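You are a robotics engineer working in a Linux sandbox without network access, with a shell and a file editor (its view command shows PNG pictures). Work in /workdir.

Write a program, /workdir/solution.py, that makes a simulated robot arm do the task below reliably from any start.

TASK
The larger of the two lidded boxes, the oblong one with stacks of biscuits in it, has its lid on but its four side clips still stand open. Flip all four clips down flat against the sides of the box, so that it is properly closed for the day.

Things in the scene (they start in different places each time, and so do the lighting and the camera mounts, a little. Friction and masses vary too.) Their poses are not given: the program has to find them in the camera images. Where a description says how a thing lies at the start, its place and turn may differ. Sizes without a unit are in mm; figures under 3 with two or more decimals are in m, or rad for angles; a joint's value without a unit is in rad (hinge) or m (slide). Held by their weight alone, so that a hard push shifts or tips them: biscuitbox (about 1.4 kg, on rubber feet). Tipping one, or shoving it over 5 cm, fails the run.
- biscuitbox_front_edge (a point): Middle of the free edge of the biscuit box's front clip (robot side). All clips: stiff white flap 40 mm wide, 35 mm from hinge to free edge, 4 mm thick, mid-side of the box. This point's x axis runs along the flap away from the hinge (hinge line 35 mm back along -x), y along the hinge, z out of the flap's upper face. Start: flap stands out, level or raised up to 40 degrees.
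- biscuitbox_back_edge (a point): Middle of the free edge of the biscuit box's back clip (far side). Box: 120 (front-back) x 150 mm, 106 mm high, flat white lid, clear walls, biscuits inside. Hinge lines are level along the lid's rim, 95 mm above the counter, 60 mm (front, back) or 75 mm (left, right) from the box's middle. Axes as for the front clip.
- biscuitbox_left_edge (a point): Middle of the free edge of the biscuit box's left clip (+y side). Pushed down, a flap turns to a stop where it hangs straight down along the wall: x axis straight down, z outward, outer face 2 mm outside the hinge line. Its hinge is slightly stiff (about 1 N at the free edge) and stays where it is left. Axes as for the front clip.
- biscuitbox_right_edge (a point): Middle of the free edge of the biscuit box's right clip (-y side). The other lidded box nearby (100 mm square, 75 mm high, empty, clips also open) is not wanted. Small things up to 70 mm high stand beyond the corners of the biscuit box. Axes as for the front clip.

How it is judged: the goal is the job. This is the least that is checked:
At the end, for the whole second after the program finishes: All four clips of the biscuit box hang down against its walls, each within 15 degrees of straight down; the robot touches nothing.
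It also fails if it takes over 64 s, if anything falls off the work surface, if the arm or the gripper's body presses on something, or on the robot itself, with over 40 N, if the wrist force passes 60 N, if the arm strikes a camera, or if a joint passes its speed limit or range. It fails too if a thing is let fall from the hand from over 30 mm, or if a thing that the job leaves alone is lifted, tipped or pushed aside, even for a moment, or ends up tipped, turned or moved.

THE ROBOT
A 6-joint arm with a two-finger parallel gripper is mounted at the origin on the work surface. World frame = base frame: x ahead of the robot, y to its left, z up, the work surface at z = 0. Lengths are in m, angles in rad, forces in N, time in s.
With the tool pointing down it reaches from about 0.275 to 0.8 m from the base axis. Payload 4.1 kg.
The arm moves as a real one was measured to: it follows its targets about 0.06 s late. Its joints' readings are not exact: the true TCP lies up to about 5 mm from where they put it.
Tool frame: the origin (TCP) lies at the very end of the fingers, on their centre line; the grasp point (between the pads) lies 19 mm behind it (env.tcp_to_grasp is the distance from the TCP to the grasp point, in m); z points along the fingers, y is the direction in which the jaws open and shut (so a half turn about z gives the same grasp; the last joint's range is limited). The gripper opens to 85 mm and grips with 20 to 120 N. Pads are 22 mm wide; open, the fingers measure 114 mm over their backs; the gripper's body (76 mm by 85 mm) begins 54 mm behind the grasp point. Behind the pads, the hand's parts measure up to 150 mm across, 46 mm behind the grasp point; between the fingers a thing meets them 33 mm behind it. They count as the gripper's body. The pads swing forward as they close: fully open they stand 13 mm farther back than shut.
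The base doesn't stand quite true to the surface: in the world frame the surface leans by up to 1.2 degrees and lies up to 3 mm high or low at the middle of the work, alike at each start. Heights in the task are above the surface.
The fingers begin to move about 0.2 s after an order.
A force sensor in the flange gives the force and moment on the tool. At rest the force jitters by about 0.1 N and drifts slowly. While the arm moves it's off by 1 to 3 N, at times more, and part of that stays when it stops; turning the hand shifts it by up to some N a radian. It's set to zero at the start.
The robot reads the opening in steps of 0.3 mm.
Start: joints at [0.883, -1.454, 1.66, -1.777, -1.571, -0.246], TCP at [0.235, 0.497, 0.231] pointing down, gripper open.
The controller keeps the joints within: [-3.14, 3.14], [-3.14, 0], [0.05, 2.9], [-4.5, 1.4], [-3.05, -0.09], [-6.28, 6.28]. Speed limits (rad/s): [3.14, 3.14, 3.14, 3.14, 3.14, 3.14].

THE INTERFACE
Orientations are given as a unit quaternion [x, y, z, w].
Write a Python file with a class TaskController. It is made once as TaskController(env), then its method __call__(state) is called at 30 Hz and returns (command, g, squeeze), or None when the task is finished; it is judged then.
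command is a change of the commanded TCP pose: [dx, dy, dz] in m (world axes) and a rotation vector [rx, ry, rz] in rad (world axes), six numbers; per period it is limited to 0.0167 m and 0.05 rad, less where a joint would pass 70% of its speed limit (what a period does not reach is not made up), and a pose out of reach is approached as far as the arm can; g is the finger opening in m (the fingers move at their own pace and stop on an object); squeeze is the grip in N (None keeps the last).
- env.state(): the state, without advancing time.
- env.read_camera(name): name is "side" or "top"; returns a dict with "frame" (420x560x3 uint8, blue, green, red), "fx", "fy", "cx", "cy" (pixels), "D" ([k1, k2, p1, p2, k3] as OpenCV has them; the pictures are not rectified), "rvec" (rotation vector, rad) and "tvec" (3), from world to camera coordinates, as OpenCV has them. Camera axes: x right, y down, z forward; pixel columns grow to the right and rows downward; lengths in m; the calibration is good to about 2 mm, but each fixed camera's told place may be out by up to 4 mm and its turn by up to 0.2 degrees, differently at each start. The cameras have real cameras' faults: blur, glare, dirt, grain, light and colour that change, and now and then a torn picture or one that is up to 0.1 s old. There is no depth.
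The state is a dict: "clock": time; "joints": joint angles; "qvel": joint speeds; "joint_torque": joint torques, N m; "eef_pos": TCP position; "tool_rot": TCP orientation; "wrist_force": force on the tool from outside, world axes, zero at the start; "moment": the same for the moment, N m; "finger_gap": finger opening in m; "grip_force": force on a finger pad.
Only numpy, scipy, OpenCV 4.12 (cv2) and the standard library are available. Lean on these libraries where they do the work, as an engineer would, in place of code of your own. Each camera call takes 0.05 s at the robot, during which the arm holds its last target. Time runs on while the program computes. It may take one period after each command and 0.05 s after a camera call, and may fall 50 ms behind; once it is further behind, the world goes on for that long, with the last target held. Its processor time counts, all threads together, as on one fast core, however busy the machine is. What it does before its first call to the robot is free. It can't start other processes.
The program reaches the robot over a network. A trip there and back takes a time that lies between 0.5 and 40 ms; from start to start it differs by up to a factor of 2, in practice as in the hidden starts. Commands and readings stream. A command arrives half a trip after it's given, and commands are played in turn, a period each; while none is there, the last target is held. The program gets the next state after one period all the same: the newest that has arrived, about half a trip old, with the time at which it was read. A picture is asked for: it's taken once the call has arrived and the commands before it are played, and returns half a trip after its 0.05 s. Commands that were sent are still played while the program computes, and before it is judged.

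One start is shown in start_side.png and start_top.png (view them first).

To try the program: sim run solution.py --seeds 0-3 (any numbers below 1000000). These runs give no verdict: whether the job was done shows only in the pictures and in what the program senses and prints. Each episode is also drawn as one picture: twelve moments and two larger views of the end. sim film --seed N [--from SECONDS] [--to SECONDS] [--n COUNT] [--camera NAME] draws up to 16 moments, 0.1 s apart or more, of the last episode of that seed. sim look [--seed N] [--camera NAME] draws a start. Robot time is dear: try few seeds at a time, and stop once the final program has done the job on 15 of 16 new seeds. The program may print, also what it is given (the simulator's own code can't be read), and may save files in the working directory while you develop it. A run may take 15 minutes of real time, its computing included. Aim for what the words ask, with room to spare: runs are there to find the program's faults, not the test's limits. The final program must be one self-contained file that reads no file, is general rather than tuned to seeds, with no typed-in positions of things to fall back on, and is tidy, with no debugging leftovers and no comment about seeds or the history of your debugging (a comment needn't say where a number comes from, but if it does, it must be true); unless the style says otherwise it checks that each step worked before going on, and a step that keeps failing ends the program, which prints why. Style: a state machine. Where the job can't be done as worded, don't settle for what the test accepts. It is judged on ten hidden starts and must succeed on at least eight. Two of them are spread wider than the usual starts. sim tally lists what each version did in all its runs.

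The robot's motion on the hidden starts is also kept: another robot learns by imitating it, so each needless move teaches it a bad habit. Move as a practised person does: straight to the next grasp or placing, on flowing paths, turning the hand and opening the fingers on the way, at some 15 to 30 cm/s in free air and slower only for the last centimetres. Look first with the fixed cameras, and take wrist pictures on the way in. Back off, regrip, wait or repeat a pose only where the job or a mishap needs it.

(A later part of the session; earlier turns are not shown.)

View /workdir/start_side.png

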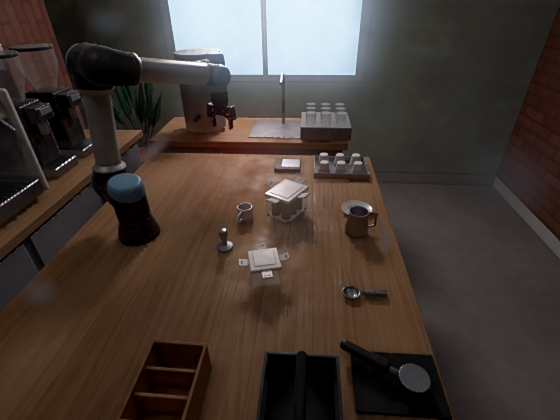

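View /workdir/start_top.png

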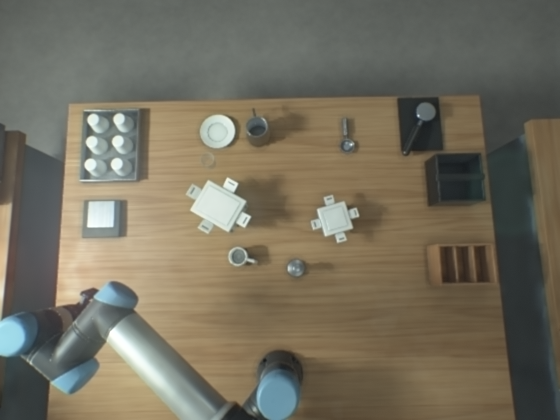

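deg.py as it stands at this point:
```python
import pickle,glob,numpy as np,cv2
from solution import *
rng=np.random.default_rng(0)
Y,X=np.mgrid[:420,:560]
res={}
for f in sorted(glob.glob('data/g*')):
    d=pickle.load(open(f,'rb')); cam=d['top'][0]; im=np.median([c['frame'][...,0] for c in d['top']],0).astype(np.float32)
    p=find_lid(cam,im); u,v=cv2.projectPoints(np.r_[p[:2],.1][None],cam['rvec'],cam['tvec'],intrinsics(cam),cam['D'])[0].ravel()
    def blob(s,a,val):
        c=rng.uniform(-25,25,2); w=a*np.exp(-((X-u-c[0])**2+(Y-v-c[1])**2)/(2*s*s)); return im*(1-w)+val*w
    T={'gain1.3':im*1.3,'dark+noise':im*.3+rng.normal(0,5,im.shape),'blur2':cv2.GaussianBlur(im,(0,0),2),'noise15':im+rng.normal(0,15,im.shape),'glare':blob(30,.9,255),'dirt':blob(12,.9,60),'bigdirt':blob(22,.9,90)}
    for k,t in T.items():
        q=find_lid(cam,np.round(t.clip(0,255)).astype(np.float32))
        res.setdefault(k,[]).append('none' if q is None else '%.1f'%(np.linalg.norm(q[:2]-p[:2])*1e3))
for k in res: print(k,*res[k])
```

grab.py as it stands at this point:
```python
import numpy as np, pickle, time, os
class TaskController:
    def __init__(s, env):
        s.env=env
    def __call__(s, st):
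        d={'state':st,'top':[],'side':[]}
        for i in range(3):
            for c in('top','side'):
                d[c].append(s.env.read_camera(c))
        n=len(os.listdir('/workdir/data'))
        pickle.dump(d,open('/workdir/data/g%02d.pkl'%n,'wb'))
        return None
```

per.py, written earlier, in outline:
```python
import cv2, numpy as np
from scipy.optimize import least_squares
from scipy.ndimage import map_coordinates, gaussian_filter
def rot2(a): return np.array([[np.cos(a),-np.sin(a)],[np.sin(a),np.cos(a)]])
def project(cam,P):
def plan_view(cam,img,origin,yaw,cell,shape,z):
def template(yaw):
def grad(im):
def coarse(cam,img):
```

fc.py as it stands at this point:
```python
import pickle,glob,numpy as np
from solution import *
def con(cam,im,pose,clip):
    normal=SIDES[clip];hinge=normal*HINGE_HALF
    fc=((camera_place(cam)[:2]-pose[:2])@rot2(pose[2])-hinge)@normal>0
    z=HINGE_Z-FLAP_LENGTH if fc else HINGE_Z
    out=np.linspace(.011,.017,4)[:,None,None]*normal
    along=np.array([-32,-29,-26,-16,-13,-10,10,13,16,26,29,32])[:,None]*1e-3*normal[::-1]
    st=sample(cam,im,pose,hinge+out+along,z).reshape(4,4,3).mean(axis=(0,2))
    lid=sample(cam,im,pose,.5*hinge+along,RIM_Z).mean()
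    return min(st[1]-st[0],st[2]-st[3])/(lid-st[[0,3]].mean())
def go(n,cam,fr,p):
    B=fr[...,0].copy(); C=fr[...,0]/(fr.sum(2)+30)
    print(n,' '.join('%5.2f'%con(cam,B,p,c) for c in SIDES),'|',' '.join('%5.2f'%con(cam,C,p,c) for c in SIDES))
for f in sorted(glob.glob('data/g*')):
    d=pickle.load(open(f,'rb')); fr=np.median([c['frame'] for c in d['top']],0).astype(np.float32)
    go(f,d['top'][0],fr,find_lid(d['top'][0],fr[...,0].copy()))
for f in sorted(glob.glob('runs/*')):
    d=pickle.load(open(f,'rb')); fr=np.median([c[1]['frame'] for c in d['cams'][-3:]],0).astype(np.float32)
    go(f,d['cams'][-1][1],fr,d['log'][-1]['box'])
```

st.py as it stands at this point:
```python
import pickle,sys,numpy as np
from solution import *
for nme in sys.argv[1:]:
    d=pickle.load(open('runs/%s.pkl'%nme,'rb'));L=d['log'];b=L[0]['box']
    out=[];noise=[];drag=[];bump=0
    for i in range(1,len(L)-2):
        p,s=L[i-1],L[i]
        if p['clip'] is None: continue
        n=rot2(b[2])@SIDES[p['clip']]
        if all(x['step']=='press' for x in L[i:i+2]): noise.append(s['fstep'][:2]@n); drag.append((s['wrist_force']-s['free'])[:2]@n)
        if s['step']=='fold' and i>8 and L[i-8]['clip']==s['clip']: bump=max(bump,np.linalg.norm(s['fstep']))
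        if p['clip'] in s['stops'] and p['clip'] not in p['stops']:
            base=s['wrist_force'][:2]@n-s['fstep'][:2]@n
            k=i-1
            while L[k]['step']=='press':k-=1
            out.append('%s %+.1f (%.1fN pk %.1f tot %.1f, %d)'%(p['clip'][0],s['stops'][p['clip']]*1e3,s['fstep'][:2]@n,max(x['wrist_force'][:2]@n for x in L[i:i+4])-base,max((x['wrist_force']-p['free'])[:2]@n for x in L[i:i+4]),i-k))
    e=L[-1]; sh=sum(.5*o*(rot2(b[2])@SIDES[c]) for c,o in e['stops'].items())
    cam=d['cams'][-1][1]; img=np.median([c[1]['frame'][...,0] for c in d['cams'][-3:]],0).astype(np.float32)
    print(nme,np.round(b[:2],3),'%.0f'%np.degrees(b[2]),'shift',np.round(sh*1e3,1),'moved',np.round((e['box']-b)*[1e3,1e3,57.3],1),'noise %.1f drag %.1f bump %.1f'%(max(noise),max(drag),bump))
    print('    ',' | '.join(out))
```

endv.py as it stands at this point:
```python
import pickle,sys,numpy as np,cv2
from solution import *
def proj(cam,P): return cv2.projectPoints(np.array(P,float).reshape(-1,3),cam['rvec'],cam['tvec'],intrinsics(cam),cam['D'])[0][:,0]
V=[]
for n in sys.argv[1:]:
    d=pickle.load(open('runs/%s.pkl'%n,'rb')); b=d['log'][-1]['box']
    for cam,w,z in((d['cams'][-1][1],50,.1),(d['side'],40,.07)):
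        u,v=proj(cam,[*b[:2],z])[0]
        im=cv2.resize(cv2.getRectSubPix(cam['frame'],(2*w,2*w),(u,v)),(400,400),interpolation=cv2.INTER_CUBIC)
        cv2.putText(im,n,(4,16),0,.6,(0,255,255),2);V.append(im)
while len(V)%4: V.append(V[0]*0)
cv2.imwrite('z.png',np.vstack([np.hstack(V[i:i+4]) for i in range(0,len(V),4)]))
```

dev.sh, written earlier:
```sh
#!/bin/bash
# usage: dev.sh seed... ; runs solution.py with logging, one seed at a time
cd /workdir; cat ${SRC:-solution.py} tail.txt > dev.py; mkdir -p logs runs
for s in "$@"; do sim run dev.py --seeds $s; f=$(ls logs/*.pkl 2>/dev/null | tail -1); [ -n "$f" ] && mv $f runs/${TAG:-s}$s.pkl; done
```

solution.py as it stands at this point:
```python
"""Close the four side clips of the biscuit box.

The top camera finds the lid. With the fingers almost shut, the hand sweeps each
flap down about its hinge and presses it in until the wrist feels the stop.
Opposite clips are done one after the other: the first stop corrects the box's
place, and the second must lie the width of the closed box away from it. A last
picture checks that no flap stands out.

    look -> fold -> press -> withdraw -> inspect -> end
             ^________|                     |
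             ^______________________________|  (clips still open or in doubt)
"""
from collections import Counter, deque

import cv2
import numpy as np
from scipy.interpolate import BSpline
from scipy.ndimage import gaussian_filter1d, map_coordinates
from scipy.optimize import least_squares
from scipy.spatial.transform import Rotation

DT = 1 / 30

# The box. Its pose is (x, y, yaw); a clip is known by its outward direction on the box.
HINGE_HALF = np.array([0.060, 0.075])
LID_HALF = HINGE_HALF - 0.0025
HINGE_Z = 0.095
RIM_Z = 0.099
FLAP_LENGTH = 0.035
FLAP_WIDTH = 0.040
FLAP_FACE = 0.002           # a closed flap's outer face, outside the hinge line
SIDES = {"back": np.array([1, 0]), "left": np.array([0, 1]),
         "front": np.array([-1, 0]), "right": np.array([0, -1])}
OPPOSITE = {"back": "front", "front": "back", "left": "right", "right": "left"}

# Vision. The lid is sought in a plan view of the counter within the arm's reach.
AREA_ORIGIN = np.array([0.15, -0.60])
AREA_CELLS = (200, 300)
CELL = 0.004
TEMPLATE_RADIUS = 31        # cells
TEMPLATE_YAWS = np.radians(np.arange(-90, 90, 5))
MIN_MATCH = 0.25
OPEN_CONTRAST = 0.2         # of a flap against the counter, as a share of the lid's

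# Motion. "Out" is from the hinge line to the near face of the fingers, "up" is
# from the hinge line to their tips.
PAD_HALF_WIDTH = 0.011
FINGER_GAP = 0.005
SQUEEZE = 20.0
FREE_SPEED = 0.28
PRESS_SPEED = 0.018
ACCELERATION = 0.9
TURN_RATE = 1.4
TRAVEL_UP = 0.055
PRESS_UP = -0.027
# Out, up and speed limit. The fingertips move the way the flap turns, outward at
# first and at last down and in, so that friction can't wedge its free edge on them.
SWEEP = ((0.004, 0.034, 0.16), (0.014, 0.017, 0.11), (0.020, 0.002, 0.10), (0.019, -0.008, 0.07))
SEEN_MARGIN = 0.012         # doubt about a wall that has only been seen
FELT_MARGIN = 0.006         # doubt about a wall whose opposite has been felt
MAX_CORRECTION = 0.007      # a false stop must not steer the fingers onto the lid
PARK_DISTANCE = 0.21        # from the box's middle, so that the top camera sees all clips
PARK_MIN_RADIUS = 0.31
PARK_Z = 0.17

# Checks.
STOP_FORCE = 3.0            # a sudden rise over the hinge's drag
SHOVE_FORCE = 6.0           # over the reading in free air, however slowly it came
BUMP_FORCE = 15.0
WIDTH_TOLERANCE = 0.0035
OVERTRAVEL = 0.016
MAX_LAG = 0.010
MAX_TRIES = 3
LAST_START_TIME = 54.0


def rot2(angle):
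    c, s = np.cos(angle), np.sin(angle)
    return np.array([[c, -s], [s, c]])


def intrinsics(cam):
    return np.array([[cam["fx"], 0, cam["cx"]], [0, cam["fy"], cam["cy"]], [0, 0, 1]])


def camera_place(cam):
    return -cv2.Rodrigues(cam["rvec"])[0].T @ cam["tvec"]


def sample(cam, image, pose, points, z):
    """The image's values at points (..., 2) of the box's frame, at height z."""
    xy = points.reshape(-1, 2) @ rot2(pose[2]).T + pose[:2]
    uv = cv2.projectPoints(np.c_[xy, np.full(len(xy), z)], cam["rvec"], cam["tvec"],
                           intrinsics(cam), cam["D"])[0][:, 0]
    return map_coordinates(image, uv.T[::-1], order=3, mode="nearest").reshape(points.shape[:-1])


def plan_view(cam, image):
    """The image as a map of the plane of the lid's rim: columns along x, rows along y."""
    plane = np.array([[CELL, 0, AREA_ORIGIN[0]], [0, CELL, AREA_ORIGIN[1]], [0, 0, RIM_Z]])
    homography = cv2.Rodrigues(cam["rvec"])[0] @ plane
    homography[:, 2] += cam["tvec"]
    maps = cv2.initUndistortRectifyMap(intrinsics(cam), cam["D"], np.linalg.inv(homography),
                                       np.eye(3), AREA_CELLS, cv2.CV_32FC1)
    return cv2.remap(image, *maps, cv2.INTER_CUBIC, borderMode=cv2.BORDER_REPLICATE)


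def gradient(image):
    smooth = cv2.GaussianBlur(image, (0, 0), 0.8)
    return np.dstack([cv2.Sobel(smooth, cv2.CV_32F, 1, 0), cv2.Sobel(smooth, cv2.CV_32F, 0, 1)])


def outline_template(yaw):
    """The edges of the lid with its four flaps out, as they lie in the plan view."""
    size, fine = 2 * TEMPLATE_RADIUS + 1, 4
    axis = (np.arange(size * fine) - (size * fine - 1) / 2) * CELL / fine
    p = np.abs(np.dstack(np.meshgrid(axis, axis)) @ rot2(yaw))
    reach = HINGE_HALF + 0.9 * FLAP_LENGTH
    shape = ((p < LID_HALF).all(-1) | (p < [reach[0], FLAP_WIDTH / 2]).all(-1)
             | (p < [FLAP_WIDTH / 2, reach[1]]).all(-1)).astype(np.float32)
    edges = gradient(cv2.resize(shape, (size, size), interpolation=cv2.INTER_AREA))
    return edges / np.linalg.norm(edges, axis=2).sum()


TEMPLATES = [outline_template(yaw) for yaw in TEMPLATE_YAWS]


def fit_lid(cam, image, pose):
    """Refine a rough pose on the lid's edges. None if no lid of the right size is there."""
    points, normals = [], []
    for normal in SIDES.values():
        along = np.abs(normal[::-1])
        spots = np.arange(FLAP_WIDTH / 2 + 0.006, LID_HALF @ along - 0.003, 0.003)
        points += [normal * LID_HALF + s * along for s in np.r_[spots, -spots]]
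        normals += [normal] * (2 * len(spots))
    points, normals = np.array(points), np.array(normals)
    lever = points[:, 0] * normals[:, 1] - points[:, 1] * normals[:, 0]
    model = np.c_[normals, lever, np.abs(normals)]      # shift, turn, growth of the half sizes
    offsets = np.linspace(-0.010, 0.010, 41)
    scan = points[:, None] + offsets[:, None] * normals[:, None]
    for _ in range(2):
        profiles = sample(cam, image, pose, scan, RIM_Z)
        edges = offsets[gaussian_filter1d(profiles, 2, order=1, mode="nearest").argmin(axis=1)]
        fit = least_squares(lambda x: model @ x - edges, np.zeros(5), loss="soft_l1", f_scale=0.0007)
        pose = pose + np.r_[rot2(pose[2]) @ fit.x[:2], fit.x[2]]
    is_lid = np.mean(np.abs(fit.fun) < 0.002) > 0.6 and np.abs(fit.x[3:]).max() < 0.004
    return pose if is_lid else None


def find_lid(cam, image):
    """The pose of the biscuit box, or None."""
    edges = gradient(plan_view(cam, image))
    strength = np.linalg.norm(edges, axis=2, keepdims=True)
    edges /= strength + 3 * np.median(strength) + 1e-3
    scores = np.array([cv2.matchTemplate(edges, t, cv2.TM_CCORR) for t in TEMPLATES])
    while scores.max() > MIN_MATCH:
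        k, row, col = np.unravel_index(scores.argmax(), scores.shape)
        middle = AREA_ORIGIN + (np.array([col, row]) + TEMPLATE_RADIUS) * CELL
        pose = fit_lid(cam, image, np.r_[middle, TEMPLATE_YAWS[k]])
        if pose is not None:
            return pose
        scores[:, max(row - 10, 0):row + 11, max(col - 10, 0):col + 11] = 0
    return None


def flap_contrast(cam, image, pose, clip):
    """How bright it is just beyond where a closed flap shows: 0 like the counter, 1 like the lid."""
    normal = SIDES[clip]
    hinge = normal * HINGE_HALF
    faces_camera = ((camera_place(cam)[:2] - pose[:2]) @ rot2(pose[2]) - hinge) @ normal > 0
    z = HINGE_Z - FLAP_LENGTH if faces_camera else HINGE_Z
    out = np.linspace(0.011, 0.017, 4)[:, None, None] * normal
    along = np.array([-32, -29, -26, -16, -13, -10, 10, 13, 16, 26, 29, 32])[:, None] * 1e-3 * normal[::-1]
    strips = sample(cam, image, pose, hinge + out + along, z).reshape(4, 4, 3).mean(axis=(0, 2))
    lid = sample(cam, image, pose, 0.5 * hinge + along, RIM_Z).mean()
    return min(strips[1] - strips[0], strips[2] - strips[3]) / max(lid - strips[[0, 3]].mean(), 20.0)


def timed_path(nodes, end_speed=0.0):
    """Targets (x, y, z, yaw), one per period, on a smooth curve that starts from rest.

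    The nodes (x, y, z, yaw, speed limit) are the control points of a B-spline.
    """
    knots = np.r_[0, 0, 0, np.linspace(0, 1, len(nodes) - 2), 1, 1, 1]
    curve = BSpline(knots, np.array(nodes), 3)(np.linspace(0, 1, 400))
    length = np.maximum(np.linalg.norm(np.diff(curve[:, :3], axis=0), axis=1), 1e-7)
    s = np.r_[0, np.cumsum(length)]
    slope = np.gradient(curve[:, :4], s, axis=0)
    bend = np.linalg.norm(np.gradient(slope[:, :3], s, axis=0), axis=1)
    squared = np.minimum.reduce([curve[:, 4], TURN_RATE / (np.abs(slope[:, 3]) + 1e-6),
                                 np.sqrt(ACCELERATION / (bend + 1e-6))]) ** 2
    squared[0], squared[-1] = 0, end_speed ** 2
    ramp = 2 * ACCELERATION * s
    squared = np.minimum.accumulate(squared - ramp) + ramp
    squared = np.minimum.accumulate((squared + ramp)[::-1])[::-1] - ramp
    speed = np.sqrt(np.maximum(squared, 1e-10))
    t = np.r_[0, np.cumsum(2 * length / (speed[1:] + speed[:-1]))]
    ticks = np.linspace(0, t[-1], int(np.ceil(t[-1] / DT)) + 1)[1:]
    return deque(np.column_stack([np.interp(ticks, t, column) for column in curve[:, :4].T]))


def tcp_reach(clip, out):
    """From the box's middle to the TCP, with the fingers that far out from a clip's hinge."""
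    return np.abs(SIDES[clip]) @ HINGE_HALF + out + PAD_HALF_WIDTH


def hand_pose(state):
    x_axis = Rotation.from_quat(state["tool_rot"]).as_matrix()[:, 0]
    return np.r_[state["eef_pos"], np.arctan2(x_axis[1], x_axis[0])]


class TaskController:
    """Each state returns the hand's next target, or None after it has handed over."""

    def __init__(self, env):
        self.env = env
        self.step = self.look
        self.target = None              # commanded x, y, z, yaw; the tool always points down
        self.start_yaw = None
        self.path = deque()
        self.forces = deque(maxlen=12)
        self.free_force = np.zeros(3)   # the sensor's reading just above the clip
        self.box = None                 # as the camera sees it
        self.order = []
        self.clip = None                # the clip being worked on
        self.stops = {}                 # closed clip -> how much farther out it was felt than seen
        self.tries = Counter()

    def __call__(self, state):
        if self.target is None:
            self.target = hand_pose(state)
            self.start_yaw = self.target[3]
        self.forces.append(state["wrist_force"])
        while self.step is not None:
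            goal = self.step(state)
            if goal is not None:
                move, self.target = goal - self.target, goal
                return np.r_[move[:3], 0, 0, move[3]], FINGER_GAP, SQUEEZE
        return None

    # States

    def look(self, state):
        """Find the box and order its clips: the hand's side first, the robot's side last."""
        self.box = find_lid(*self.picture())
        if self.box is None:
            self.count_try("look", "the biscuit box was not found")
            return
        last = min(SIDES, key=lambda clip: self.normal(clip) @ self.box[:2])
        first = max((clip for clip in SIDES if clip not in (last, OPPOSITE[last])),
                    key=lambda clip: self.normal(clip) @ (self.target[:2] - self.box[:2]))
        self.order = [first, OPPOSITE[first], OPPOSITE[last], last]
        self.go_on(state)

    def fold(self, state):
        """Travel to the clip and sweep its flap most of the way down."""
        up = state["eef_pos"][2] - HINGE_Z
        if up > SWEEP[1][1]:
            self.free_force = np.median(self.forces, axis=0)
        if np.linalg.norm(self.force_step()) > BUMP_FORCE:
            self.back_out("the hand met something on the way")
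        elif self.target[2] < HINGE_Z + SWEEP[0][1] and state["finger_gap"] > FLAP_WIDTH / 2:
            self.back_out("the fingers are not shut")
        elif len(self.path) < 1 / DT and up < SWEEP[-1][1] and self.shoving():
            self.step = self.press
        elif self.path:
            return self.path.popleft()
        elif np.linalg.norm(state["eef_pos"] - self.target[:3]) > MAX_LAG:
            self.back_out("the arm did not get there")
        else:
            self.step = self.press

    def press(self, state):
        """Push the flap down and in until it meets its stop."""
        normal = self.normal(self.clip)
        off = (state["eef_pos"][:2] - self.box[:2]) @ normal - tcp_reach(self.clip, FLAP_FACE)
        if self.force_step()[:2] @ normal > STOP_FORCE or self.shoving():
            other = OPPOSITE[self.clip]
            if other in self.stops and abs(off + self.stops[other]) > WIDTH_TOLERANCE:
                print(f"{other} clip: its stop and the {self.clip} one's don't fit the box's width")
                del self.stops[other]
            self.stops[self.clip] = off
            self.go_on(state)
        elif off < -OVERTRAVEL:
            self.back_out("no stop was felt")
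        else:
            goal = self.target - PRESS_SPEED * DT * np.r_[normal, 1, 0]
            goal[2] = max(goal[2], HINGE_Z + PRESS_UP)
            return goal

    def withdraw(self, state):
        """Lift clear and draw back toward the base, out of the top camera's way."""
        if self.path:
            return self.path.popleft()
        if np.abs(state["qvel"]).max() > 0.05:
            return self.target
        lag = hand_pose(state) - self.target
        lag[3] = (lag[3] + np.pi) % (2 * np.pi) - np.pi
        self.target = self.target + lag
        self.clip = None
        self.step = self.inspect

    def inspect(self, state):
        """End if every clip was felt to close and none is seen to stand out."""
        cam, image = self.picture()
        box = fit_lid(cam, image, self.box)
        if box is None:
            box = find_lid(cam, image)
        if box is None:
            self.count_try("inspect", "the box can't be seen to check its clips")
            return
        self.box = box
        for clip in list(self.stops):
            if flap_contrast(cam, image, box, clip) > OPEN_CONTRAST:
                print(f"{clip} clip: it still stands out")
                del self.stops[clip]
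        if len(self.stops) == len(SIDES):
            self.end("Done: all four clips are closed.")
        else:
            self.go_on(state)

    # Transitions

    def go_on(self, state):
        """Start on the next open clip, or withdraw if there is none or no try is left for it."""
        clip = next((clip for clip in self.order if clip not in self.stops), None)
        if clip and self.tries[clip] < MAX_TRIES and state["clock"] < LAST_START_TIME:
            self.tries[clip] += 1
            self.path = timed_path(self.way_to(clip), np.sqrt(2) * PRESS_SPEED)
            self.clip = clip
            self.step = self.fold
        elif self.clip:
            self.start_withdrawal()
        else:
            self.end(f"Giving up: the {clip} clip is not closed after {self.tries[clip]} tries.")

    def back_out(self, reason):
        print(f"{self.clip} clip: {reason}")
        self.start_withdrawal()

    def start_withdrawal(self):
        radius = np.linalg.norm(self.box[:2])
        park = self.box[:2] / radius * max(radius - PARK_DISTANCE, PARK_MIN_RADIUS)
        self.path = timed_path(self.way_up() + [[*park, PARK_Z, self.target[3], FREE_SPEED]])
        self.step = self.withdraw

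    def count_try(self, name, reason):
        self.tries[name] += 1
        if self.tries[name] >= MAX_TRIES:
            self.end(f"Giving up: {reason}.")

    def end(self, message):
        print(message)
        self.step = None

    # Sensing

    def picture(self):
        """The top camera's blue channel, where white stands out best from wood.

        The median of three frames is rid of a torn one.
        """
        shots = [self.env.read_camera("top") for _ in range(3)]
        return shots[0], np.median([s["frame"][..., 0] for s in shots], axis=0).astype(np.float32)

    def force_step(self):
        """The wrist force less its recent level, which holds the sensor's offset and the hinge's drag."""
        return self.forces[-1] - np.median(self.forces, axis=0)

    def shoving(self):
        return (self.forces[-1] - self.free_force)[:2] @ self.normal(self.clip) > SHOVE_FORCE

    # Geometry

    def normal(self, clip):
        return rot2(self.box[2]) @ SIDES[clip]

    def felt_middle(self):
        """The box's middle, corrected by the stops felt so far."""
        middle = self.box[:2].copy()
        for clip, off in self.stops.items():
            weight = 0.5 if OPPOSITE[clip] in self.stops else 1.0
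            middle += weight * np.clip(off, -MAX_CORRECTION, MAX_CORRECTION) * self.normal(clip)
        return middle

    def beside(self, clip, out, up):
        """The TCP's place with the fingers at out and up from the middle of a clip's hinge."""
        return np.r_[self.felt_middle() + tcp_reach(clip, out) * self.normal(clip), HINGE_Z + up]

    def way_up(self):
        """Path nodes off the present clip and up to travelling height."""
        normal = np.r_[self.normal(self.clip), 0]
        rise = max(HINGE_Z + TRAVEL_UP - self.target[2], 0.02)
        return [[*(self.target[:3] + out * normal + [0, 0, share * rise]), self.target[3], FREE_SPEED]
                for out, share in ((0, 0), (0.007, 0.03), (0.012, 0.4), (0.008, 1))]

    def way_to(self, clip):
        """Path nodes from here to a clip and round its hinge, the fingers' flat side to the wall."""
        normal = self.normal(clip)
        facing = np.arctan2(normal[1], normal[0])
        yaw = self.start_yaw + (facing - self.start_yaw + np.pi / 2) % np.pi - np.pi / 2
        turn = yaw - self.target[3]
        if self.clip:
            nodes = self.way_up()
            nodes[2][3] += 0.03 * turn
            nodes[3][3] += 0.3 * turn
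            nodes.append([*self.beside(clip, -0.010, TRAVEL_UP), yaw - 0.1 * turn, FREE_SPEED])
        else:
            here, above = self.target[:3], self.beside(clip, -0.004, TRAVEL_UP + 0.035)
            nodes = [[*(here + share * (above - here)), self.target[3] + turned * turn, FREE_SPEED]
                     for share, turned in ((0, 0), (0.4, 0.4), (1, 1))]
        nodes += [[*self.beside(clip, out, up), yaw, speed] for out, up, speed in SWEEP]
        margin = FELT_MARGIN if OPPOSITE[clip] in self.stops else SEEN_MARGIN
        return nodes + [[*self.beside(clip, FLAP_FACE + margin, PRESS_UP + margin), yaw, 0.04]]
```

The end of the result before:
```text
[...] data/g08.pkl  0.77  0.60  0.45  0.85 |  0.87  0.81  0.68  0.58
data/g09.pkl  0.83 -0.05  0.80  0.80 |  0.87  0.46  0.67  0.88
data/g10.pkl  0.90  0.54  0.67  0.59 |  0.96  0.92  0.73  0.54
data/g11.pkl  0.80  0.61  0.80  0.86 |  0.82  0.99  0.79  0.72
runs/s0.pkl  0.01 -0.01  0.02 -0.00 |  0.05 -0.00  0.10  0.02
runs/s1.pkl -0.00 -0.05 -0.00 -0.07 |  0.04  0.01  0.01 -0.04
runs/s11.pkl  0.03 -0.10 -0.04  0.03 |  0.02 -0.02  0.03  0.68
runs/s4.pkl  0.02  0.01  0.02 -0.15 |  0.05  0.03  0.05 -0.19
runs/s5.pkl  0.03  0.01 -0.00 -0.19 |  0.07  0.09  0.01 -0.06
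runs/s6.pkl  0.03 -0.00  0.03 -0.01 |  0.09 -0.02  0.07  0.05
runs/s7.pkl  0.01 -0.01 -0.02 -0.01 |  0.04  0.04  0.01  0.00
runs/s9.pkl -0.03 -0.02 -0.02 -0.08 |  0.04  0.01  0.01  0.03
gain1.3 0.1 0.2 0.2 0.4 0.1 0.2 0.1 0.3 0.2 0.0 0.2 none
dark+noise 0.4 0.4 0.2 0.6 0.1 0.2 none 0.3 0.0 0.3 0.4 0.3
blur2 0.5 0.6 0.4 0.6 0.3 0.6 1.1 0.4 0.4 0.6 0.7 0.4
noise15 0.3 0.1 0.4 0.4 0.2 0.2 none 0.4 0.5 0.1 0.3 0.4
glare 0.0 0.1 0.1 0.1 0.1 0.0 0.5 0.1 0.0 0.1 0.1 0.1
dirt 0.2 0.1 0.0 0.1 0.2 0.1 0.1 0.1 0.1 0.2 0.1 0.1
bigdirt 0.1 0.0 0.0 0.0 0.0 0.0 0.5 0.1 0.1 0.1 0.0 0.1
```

```bash
cd /workdir; python3 - <<'E'
s=open('solution.py').read()
def rep(a,b):
    global s
    assert s.count(a)==1,a
    s=s.replace(a,b)
rep("gaussian_filter1d(profiles, 2,","gaussian_filter1d(profiles, 3.5,")
rep("OPEN_CONTRAST = 0.2         #","OPEN_CONTRAST = 0.15        #")
rep("PRESS_SPEED = 0.018","PRESS_SPEED = 0.016")
rep('''PAD_HALF_WIDTH = 0.011
''','''HAND_EYE = np.array([0.0, -0.005])      # mean measured offset from a place seen to the same place felt
PAD_HALF_WIDTH = 0.011
''')
rep("off = (state[\"eef_pos\"][:2] - self.box[:2]) @ normal","off = (state[\"eef_pos\"][:2] - self.box[:2] - HAND_EYE) @ normal")
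rep("middle = self.box[:2].copy()","middle = self.box[:2] + HAND_EYE")
rep('''    def picture(self):
        """The top camera's blue channel, where white stands out best from wood.

        The median of three frames is rid of a torn one.
        """
        shots = [self.env.read_camera("top") for _ in range(3)]''','''    def picture(self, failures):
        """The top camera's blue channel, where white stands out best from wood.

        The median of three frames is rid of a torn one; after a failure, more frames cut the grain.
        """
        shots = [self.env.read_camera("top") for _ in range(3 + 4 * failures)]''')
rep("find_lid(*self.picture())",'find_lid(*self.picture(self.tries["look"]))')
rep("cam, image = self.picture()",'cam, image = self.picture(self.tries["inspect"])')
open('solution.py','w').write(s)
E
python3 deg.py
mkdir -p data2; cat > grab.py <<'E'
import pickle, time
class TaskController:
    def __init__(s, env): s.env=env
    def __call__(s, st):
        pickle.dump({'top':[s.env.read_camera('top') for i in range(3)]},open('/workdir/data2/%d.pkl'%time.time_ns(),'wb'))
E
for s in $(seq 20 43); do sim run grab.py --seeds $s >/dev/null; mv data2/1*.pkl data2/g$s.pkl; done
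cat > off2.py <<'E'
import pickle,glob,numpy as np,cv2,solution
from solution import *
V=[]
for f in sorted(glob.glob('data2/g*')):
    d=pickle.load(open(f,'rb')); cam=d['top'][0]
    img=np.median([c['frame'][...,0] for c in d['top']],0).astype(np.float32)
    p=find_lid(cam,img)
    e=gradient(plan_view(cam,img));m=np.linalg.norm(e,axis=2,keepdims=True);e/=m+3*np.median(m)+1e-3
    sc=max(cv2.matchTemplate(e,t,cv2.TM_CCORR).max() for t in TEMPLATES)
    im=cv2.resize(cam['frame'],None,fx=1,fy=1)
    if p is None: print(f,None,sc)
    else:
        print(f,np.round(p[:2],3),round(np.degrees(p[2])),'%.2f'%sc,[round(float(flap_contrast(cam,img,p,c)),2) for c in SIDES])
        P=np.array([[1,1],[1,-1],[-1,-1],[-1,1]])*LID_HALF@rot2(p[2]).T+p[:2]
        uv=cv2.projectPoints(np.c_[P,[RIM_Z]*4],cam['rvec'],cam['tvec'],intrinsics(cam),cam['D'])[0]
        cv2.polylines(im,[np.round(uv*16).astype(np.int32)],True,(0,0,255),1,cv2.LINE_AA,4)
    im=im[90:330,120:440].copy(); cv2.putText(im,f[7:9],(4,16),0,.6,(0,255,255),2); V.append(im)
cv2.imwrite('z.png',np.vstack([np.hstack(V[i:i+6]) for i in range(0,24,6)]))
E
python3 off2.py
```

View /workdir/z.png

```text
gain1.3 0.1 0.2 0.1 0.3 0.2 0.2 0.1 0.3 0.2 0.1 0.2 none
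dark+noise 0.3 0.3 0.2 0.6 0.2 0.2 0.4 0.2 0.1 0.3 0.2 0.2
blur2 0.5 0.5 0.4 0.5 0.3 0.5 0.9 0.4 0.4 0.7 0.5 0.5
noise15 0.3 0.0 0.2 0.2 0.1 0.2 none 0.3 0.5 0.0 0.2 0.1
glare 0.1 0.1 0.1 0.1 0.1 0.1 0.5 0.1 0.1 0.0 0.1 0.1
dirt 0.1 0.0 0.0 0.1 0.2 0.1 0.2 0.1 0.1 0.1 0.1 0.1
bigdirt 0.1 0.0 0.1 0.1 0.1 0.1 0.5 0.0 0.1 0.1 0.0 0.1
data2/g20.pkl [ 0.507 -0.333] -22 0.69 [0.92, 0.12, -0.02, 0.97]
data2/g21.pkl [0.59  0.176] -7 0.72 [0.95, 0.64, 0.38, 0.42]
data2/g22.pkl [ 0.573 -0.13 ] 9 0.69 [1.14, 0.75, 0.85, 0.95]
data2/g23.pkl [0.536 0.107] -28 0.73 [0.9, 0.63, 0.81, 0.71]
data2/g24.pkl [ 0.551 -0.242] 13 0.73 [0.83, 0.49, 0.52, 1.28]
data2/g25.pkl [0.621 0.099] -27 0.71 [0.53, 0.18, 0.57, 0.49]
data2/g26.pkl [0.492 0.234] 27 0.76 [0.88, 0.92, 0.77, 0.72]
data2/g27.pkl [ 0.509 -0.258] -39 0.72 [0.97, 0.08, 0.7, 0.88]
data2/g28.pkl [0.488 0.307] 6 0.72 [0.76, 0.59, 0.04, 0.72]
data2/g29.pkl [0.605 0.107] -34 0.79 [0.94, 0.93, -0.06, 0.64]
data2/g30.pkl [0.471 0.288] 31 0.78 [0.54, 0.81, 0.35, -0.05]
data2/g31.pkl [ 0.504 -0.253] -19 0.75 [0.92, 0.28, 0.11, 0.93]
data2/g32.pkl [ 0.557 -0.042] 2 0.72 [0.79, 0.67, 0.93, 0.92]
data2/g33.pkl [ 0.561 -0.161] 0 0.74 [1.0, 0.62, 0.26, 0.99]
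data2/g34.pkl [0.556 0.129] 0 0.76 [0.93, 0.76, 0.37, 0.68]
data2/g35.pkl [ 0.542 -0.31 ] 20 0.74 [0.41, 0.49, 0.16, 0.91]
data2/g36.pkl [0.545 0.098] -15 0.78 [0.75, 0.91, 0.78, 0.9]
data2/g37.pkl [ 0.507 -0.26 ] 20 0.72 [0.94, 0.7, 0.51, 1.01]
data2/g38.pkl [0.612 0.058] -19 0.74 [0.59, 0.67, 0.35, 0.67]
data2/g39.pkl [ 0.558 -0.084] -2 0.70 [0.86, 0.53, 0.68, 0.82]
data2/g40.pkl [ 0.523 -0.208] -44 0.77 [1.07, 0.81, 0.57, 0.88]
data2/g41.pkl [0.583 0.113] 27 0.74 [0.67, 0.88, 0.83, 1.01]
data2/g42.pkl [0.522 0.223] -2 0.72 [0.68, 0.34, 0.47, 0.43]
data2/g43.pkl [0.514 0.137] 20 0.77 [0.88, 0.47, 0.75, 0.82]
```

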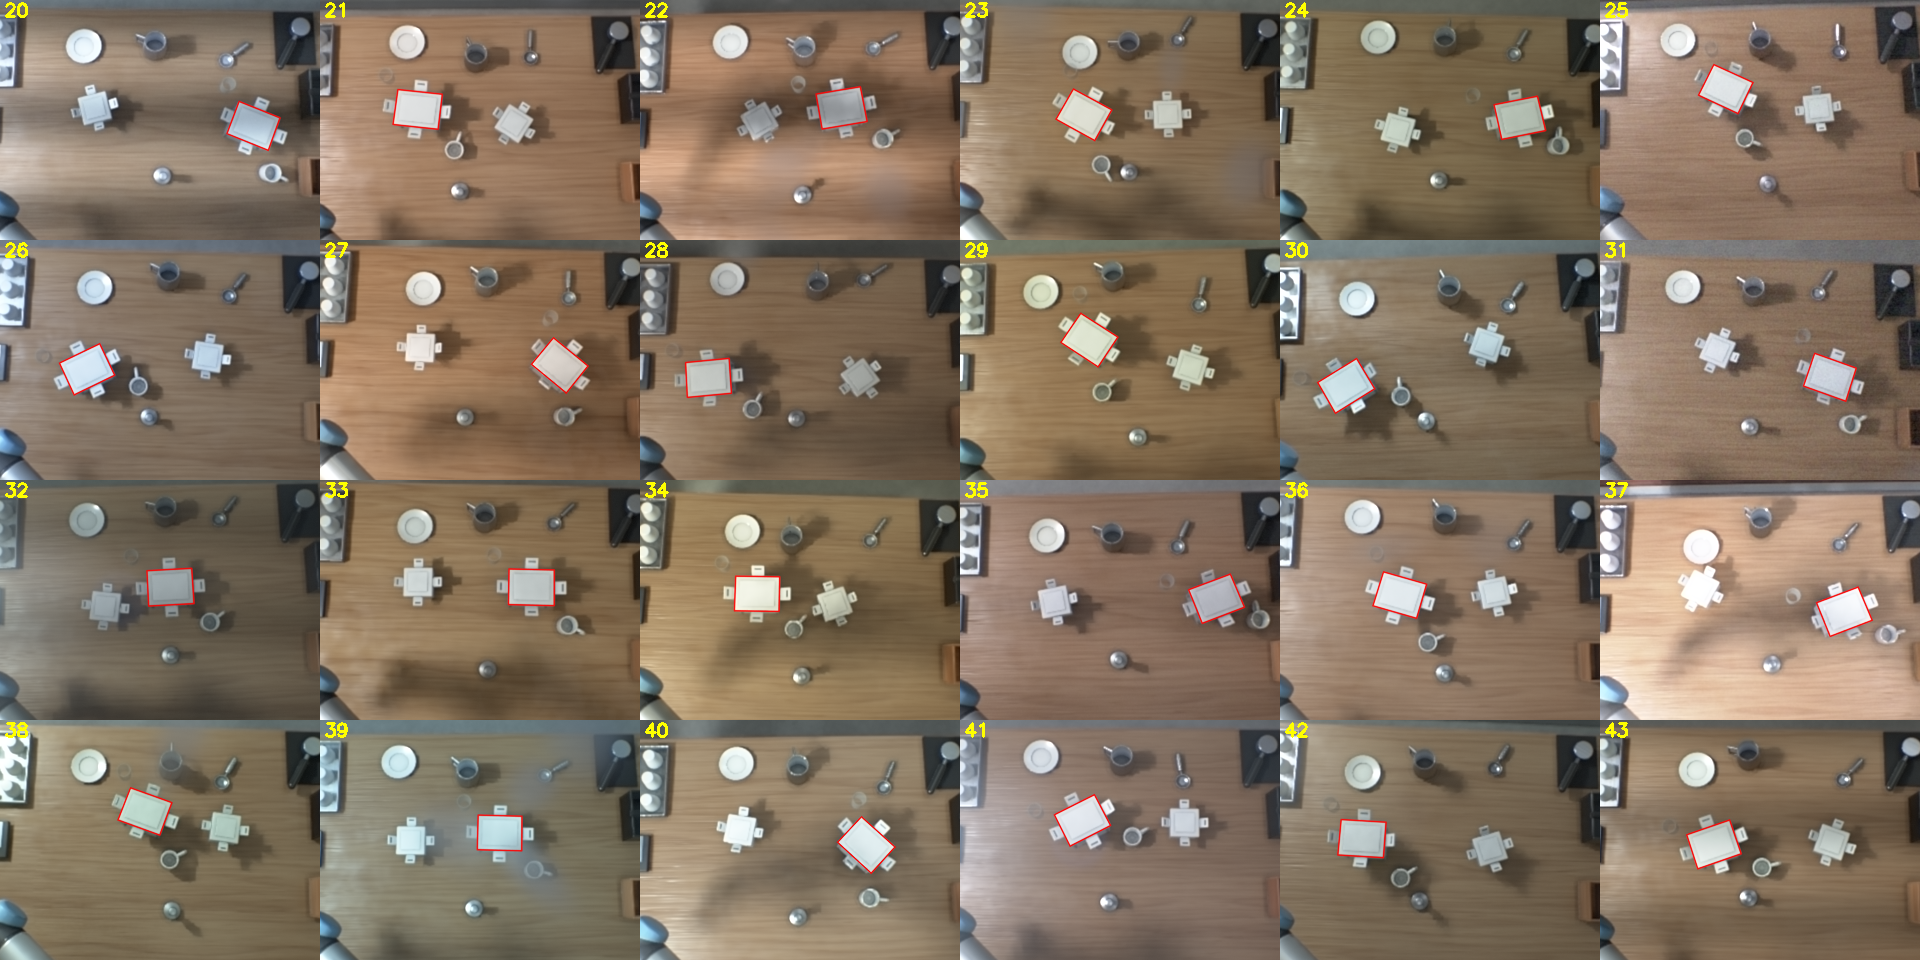

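```bash
cd /workdir; cat > near.py <<'E'
import pickle,numpy as np,cv2
from solution import *
from per import plan_view as pv
V=[]
for n in (32,34,24,35,38,41):
    d=pickle.load(open('data2/g%d.pkl'%n,'rb')); cam=d['top'][0]; fr=np.median([c['frame'] for c in d['top']],0).astype(np.float32)
    q=find_lid(cam,fr[...,0].copy())
    v=pv(cam,fr,q[:2]-rot2(q[2])@[.2,.2],q[2],1/1500,(600,600),.078).clip(0,255).astype(np.uint8)
    # finger footprint at fingertip height ~80 mm, in true position
    for c,s in SIDES.items():
        t=s[::-1]; a=s*HINGE_HALF+s*.014-t*.017; b=s*HINGE_HALF+s*.036+t*.017
        cv2.rectangle(v,tuple(((a+.2)*1500).astype(int)),tuple(((b+.2)*1500).astype(int)),(0,0,255),1)
    cv2.line(v,(10,590),(85,590),(0,255,255),2);cv2.putText(v,'%d  bar=50mm'%n,(4,20),0,.6,(0,255,255),2);V.append(v)
cv2.imwrite('z.png',np.vstack([np.hstack(V[:3]),np.hstack(V[3:])]))
E
python3 near.py
cat > fc.py <<'E'
import pickle,glob,numpy as np
from solution import *
def con(cam,im,pose,clip,a,b):
    normal=SIDES[clip];hinge=normal*HINGE_HALF
    fc=((camera_place(cam)[:2]-pose[:2])@rot2(pose[2])-hinge)@normal>0
    z=HINGE_Z-FLAP_LENGTH if fc else HINGE_Z
    out=np.linspace(a,b,4)[:,None,None]*normal
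    along=np.array([-32,-29,-26,-16,-13,-10,10,13,16,26,29,32])[:,None]*1e-3*normal[::-1]
    st=sample(cam,im,pose,hinge+out+along,z).reshape(4,4,3).mean(axis=(0,2))
    lid=sample(cam,im,pose,.5*hinge+along,RIM_Z).mean()
    return min(st[1]-st[0],st[2]-st[3])/max(lid-st[[0,3]].mean(),20)
O=[];C=[]
for f in sorted(glob.glob('data*/g*')):
    d=pickle.load(open(f,'rb')); fr=np.median([c['frame'][...,0] for c in d['top']],0).astype(np.float32)
    O.append((d['top'][0],fr,find_lid(d['top'][0],fr)))
for f in sorted(glob.glob('runs/[sn]*')):
    d=pickle.load(open(f,'rb')); fr=np.median([c[1]['frame'][...,0] for c in d['cams'][-3:]],0).astype(np.float32)
    C.append((d['cams'][-1][1],fr,d['log'][-1]['box']))
for a,b in((.011,.017),(.008,.013),(.007,.011),(.006,.010)):
    print(a,b,'open',np.round(np.sort([con(*x,c,a,b) for x in O for c in SIDES])[:9],2),'closed',np.round(np.sort([con(*x,c,a,b) for x in C for c in SIDES])[-5:],2))
E
python3 fc.py
```

View /workdir/z.png

```text
0.011 0.017 open [-0.06 -0.05 -0.05 -0.02  0.04  0.08  0.11  0.12  0.16] closed [0.03 0.03 0.03 0.03 0.03]
0.008 0.013 open [0.03 0.09 0.09 0.14 0.18 0.22 0.24 0.32 0.33] closed [0.04 0.04 0.05 0.05 0.07]
0.007 0.011 open [0.07 0.17 0.18 0.23 0.24 0.24 0.27 0.3  0.32] closed [0.05 0.06 0.06 0.06 0.12]
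0.006 0.01 open [0.14 0.17 0.17 0.23 0.25 0.27 0.27 0.3  0.32] closed [0.08 0.08 0.08 0.09 0.18]
```

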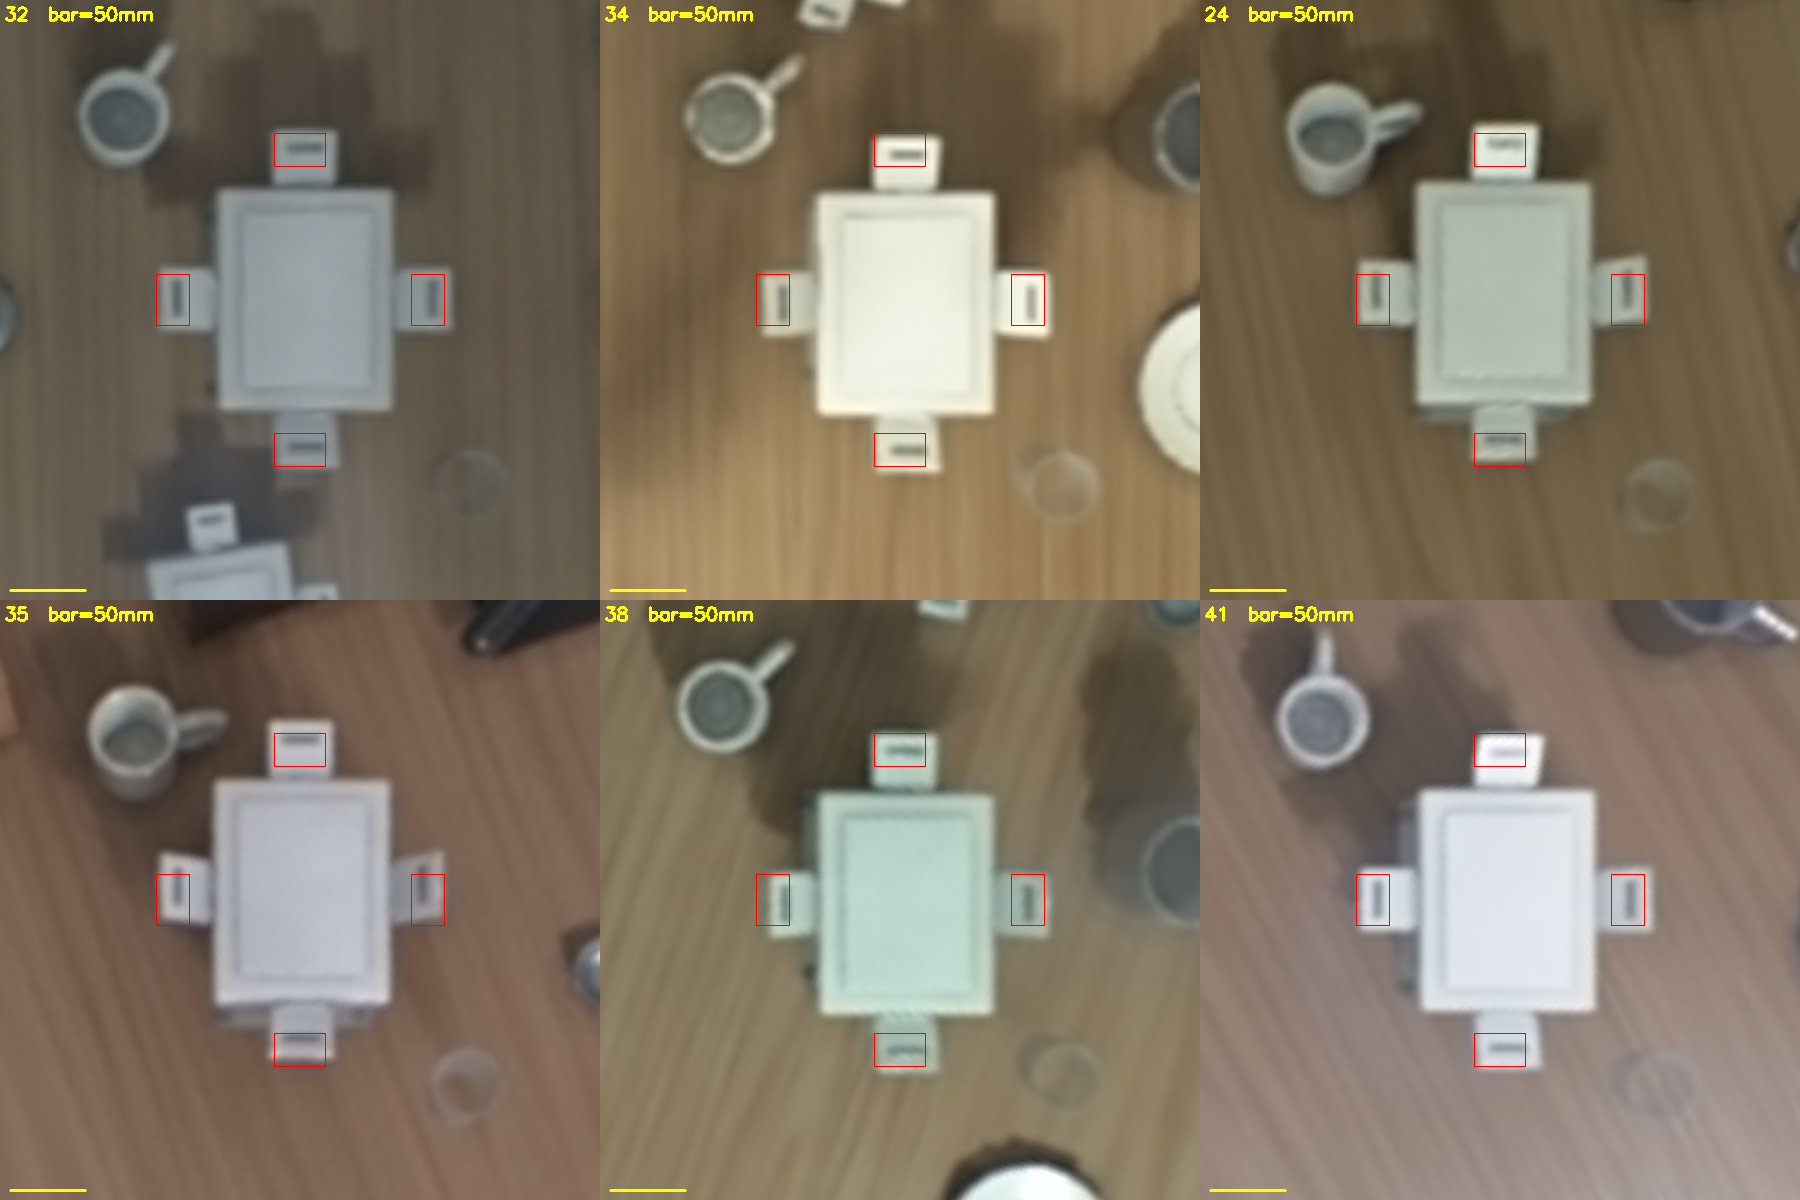

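```bash
cd /workdir; python3 - <<'E'
s=open('solution.py').read()
def rep(a,b):
    global s
    assert s.count(a)==1,a
    s=s.replace(a,b)
rep("np.linspace(0.011, 0.017, 4)","np.linspace(0.008, 0.012, 4)")
rep("OPEN_CONTRAST = 0.15 ","OPEN_CONTRAST = 0.17 ")
rep('''DT = 1 / 30
''','''DT = 1 / 30
MAX_MOVE = 0.016            # per period
''')
rep('''                move, self.target = goal - self.target, goal
''','''                move = goal - self.target
                move /= max(np.linalg.norm(move[:3]) / MAX_MOVE, 1)
                self.target = self.target + move
''')
rep('''    def way_up(self):
        """Path nodes off the present clip and up to travelling height."""
        normal = np.r_[self.normal(self.clip), 0]
        rise = max(HINGE_Z + TRAVEL_UP - self.target[2], 0.02)
        return [[*(self.target[:3] + out''','''    def way_up(self, here):
        """Path nodes off the present clip and up to travelling height."""
        normal = np.r_[self.normal(self.clip), 0]
        rise = max(HINGE_Z + TRAVEL_UP - here[2], 0.02)
        return [[*(here + out''')
rep("def way_to(self, clip):","def way_to(self, clip, here):")
rep("nodes = self.way_up()\n","nodes = self.way_up(here)\n")
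rep("here, above = self.target[:3], self.beside(","above = self.beside(")
rep("timed_path(self.way_to(clip), ",'timed_path(self.way_to(clip, state["eef_pos"]), ')
rep('''        elif self.clip:
            self.start_withdrawal()''','''        elif self.clip:
            self.start_withdrawal(state)''')
rep('''    def back_out(self, reason):
        print(f"{self.clip} clip: {reason}")
        self.start_withdrawal()

    def start_withdrawal(self):''','''    def back_out(self, state, reason):
        print(f"{self.clip} clip: {reason}")
        self.start_withdrawal(state)

    def start_withdrawal(self, state):''')
rep("timed_path(self.way_up() + [[*park, PARK_Z, self.target[3], FREE_SPEED]])",'timed_path(self.way_up(state["eef_pos"]) + [[*park, PARK_Z, self.target[3], FREE_SPEED]])')
s=s.replace('self.back_out("','self.back_out(state, "')
open('solution.py','w').write(s)
open('f1.py','w').write(s.replace("HAND_EYE = np.array([0.0, -0.005])","HAND_EYE = np.array([0.009, 0.004])"))
open('f2.py','w').write(s.replace("HAND_EYE = np.array([0.0, -0.005])","HAND_EYE = np.array([-0.009, -0.014])"))
open('f3.py','w').write(s.replace("> STOP_FORCE or self.shoving():","> STOP_FORCE or self.shoving() or (self.tries[self.clip]==1 and self.clip in ('left','front')):"))
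E
F='grep -v -e drawn -e ^1.run -e printed'
SRC=f1.py TAG=f ./dev.sh 32 | $F; SRC=f2.py TAG=f ./dev.sh 20 | $F; SRC=f3.py TAG=f ./dev.sh 28 | $F; python3 st.py f32 f20 f28;  python3 endv.py f32 f20 f28
```

View /workdir/z.png

```text
seed 32: ran (15.22 s, 0.09 s of it while the program computed)
  peaks (forces smoothed over 0.04 s; joint_speed as a share of its limit): {'wrist_N': 15.94, 'joint_speed': 0.53}
    Done: all four clips are closed.
seed 20: ran (18.12 s, 0.09 s of it while the program computed)
  peaks (forces smoothed over 0.04 s; joint_speed as a share of its limit): {'wrist_N': 13.88, 'joint_speed': 0.51}
    left clip: the hand met something on the way
    Done: all four clips are closed.
seed 28: ran (19.56 s, 0.1 s of it while the program computed)
  peaks (forces smoothed over 0.04 s; joint_speed as a share of its limit): {'wrist_N': 19.87, 'joint_speed': 0.42}
    left clip: its stop and the right one's don't fit the box's width
    left clip: the hand met something on the way
    back clip: its stop and the front one's don't fit the box's width
    front clip: its stop and the back one's don't fit the box's width
    Done: all four clips are closed.
f32 [ 0.557 -0.042] 2 shift [ -7.5 -14.1] moved [ 0.2 -0.5 -0.1] noise 2.5 drag 3.1 bump 4.1
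     l -13.8 (6.1N pk 6.1 tot 7.9, 52) | r +14.0 (3.8N pk 8.3 tot 8.7, 2) | b -8.2 (3.9N pk 4.7 tot 6.8, 41) | f +7.7 (10.3N pk 12.9 tot 14.4, 13)
f20 [ 0.507 -0.333] -22 shift [ 6.9 13.1] moved [ 0.6 -0.4  0.1] noise 2.0 drag 2.1 bump 12.0
     l +15.0 (9.9N pk 9.9 tot 10.9, 1) | r -14.6 (3.6N pk 3.6 tot 4.6, 29) | b +1.3 (3.2N pk 5.0 tot 6.7, 23) | f -1.7 (8.1N pk 8.1 tot 8.7, 16)
f28 [0.488 0.307] 6 shift [ 5.  -3.5] moved [-0.1  0.2 -0. ] noise 1.7 drag 1.6 bump 5.7
     l +13.4 (0.6N pk 0.6 tot 0.4, 1) | r +3.9 (11.8N pk 18.3 tot 18.8, 1) | l -4.1 (5.2N pk 7.9 tot 9.2, 15) | b +4.5 (3.8N pk 5.5 tot 6.6, 17) | f +3.2 (0.9N pk 0.9 tot 0.8, 1) | b +4.4 (6.8N pk 9.7 tot 10.2, 1) | f -4.9 (8.3N pk 13.6 tot 13.9, 16)
```

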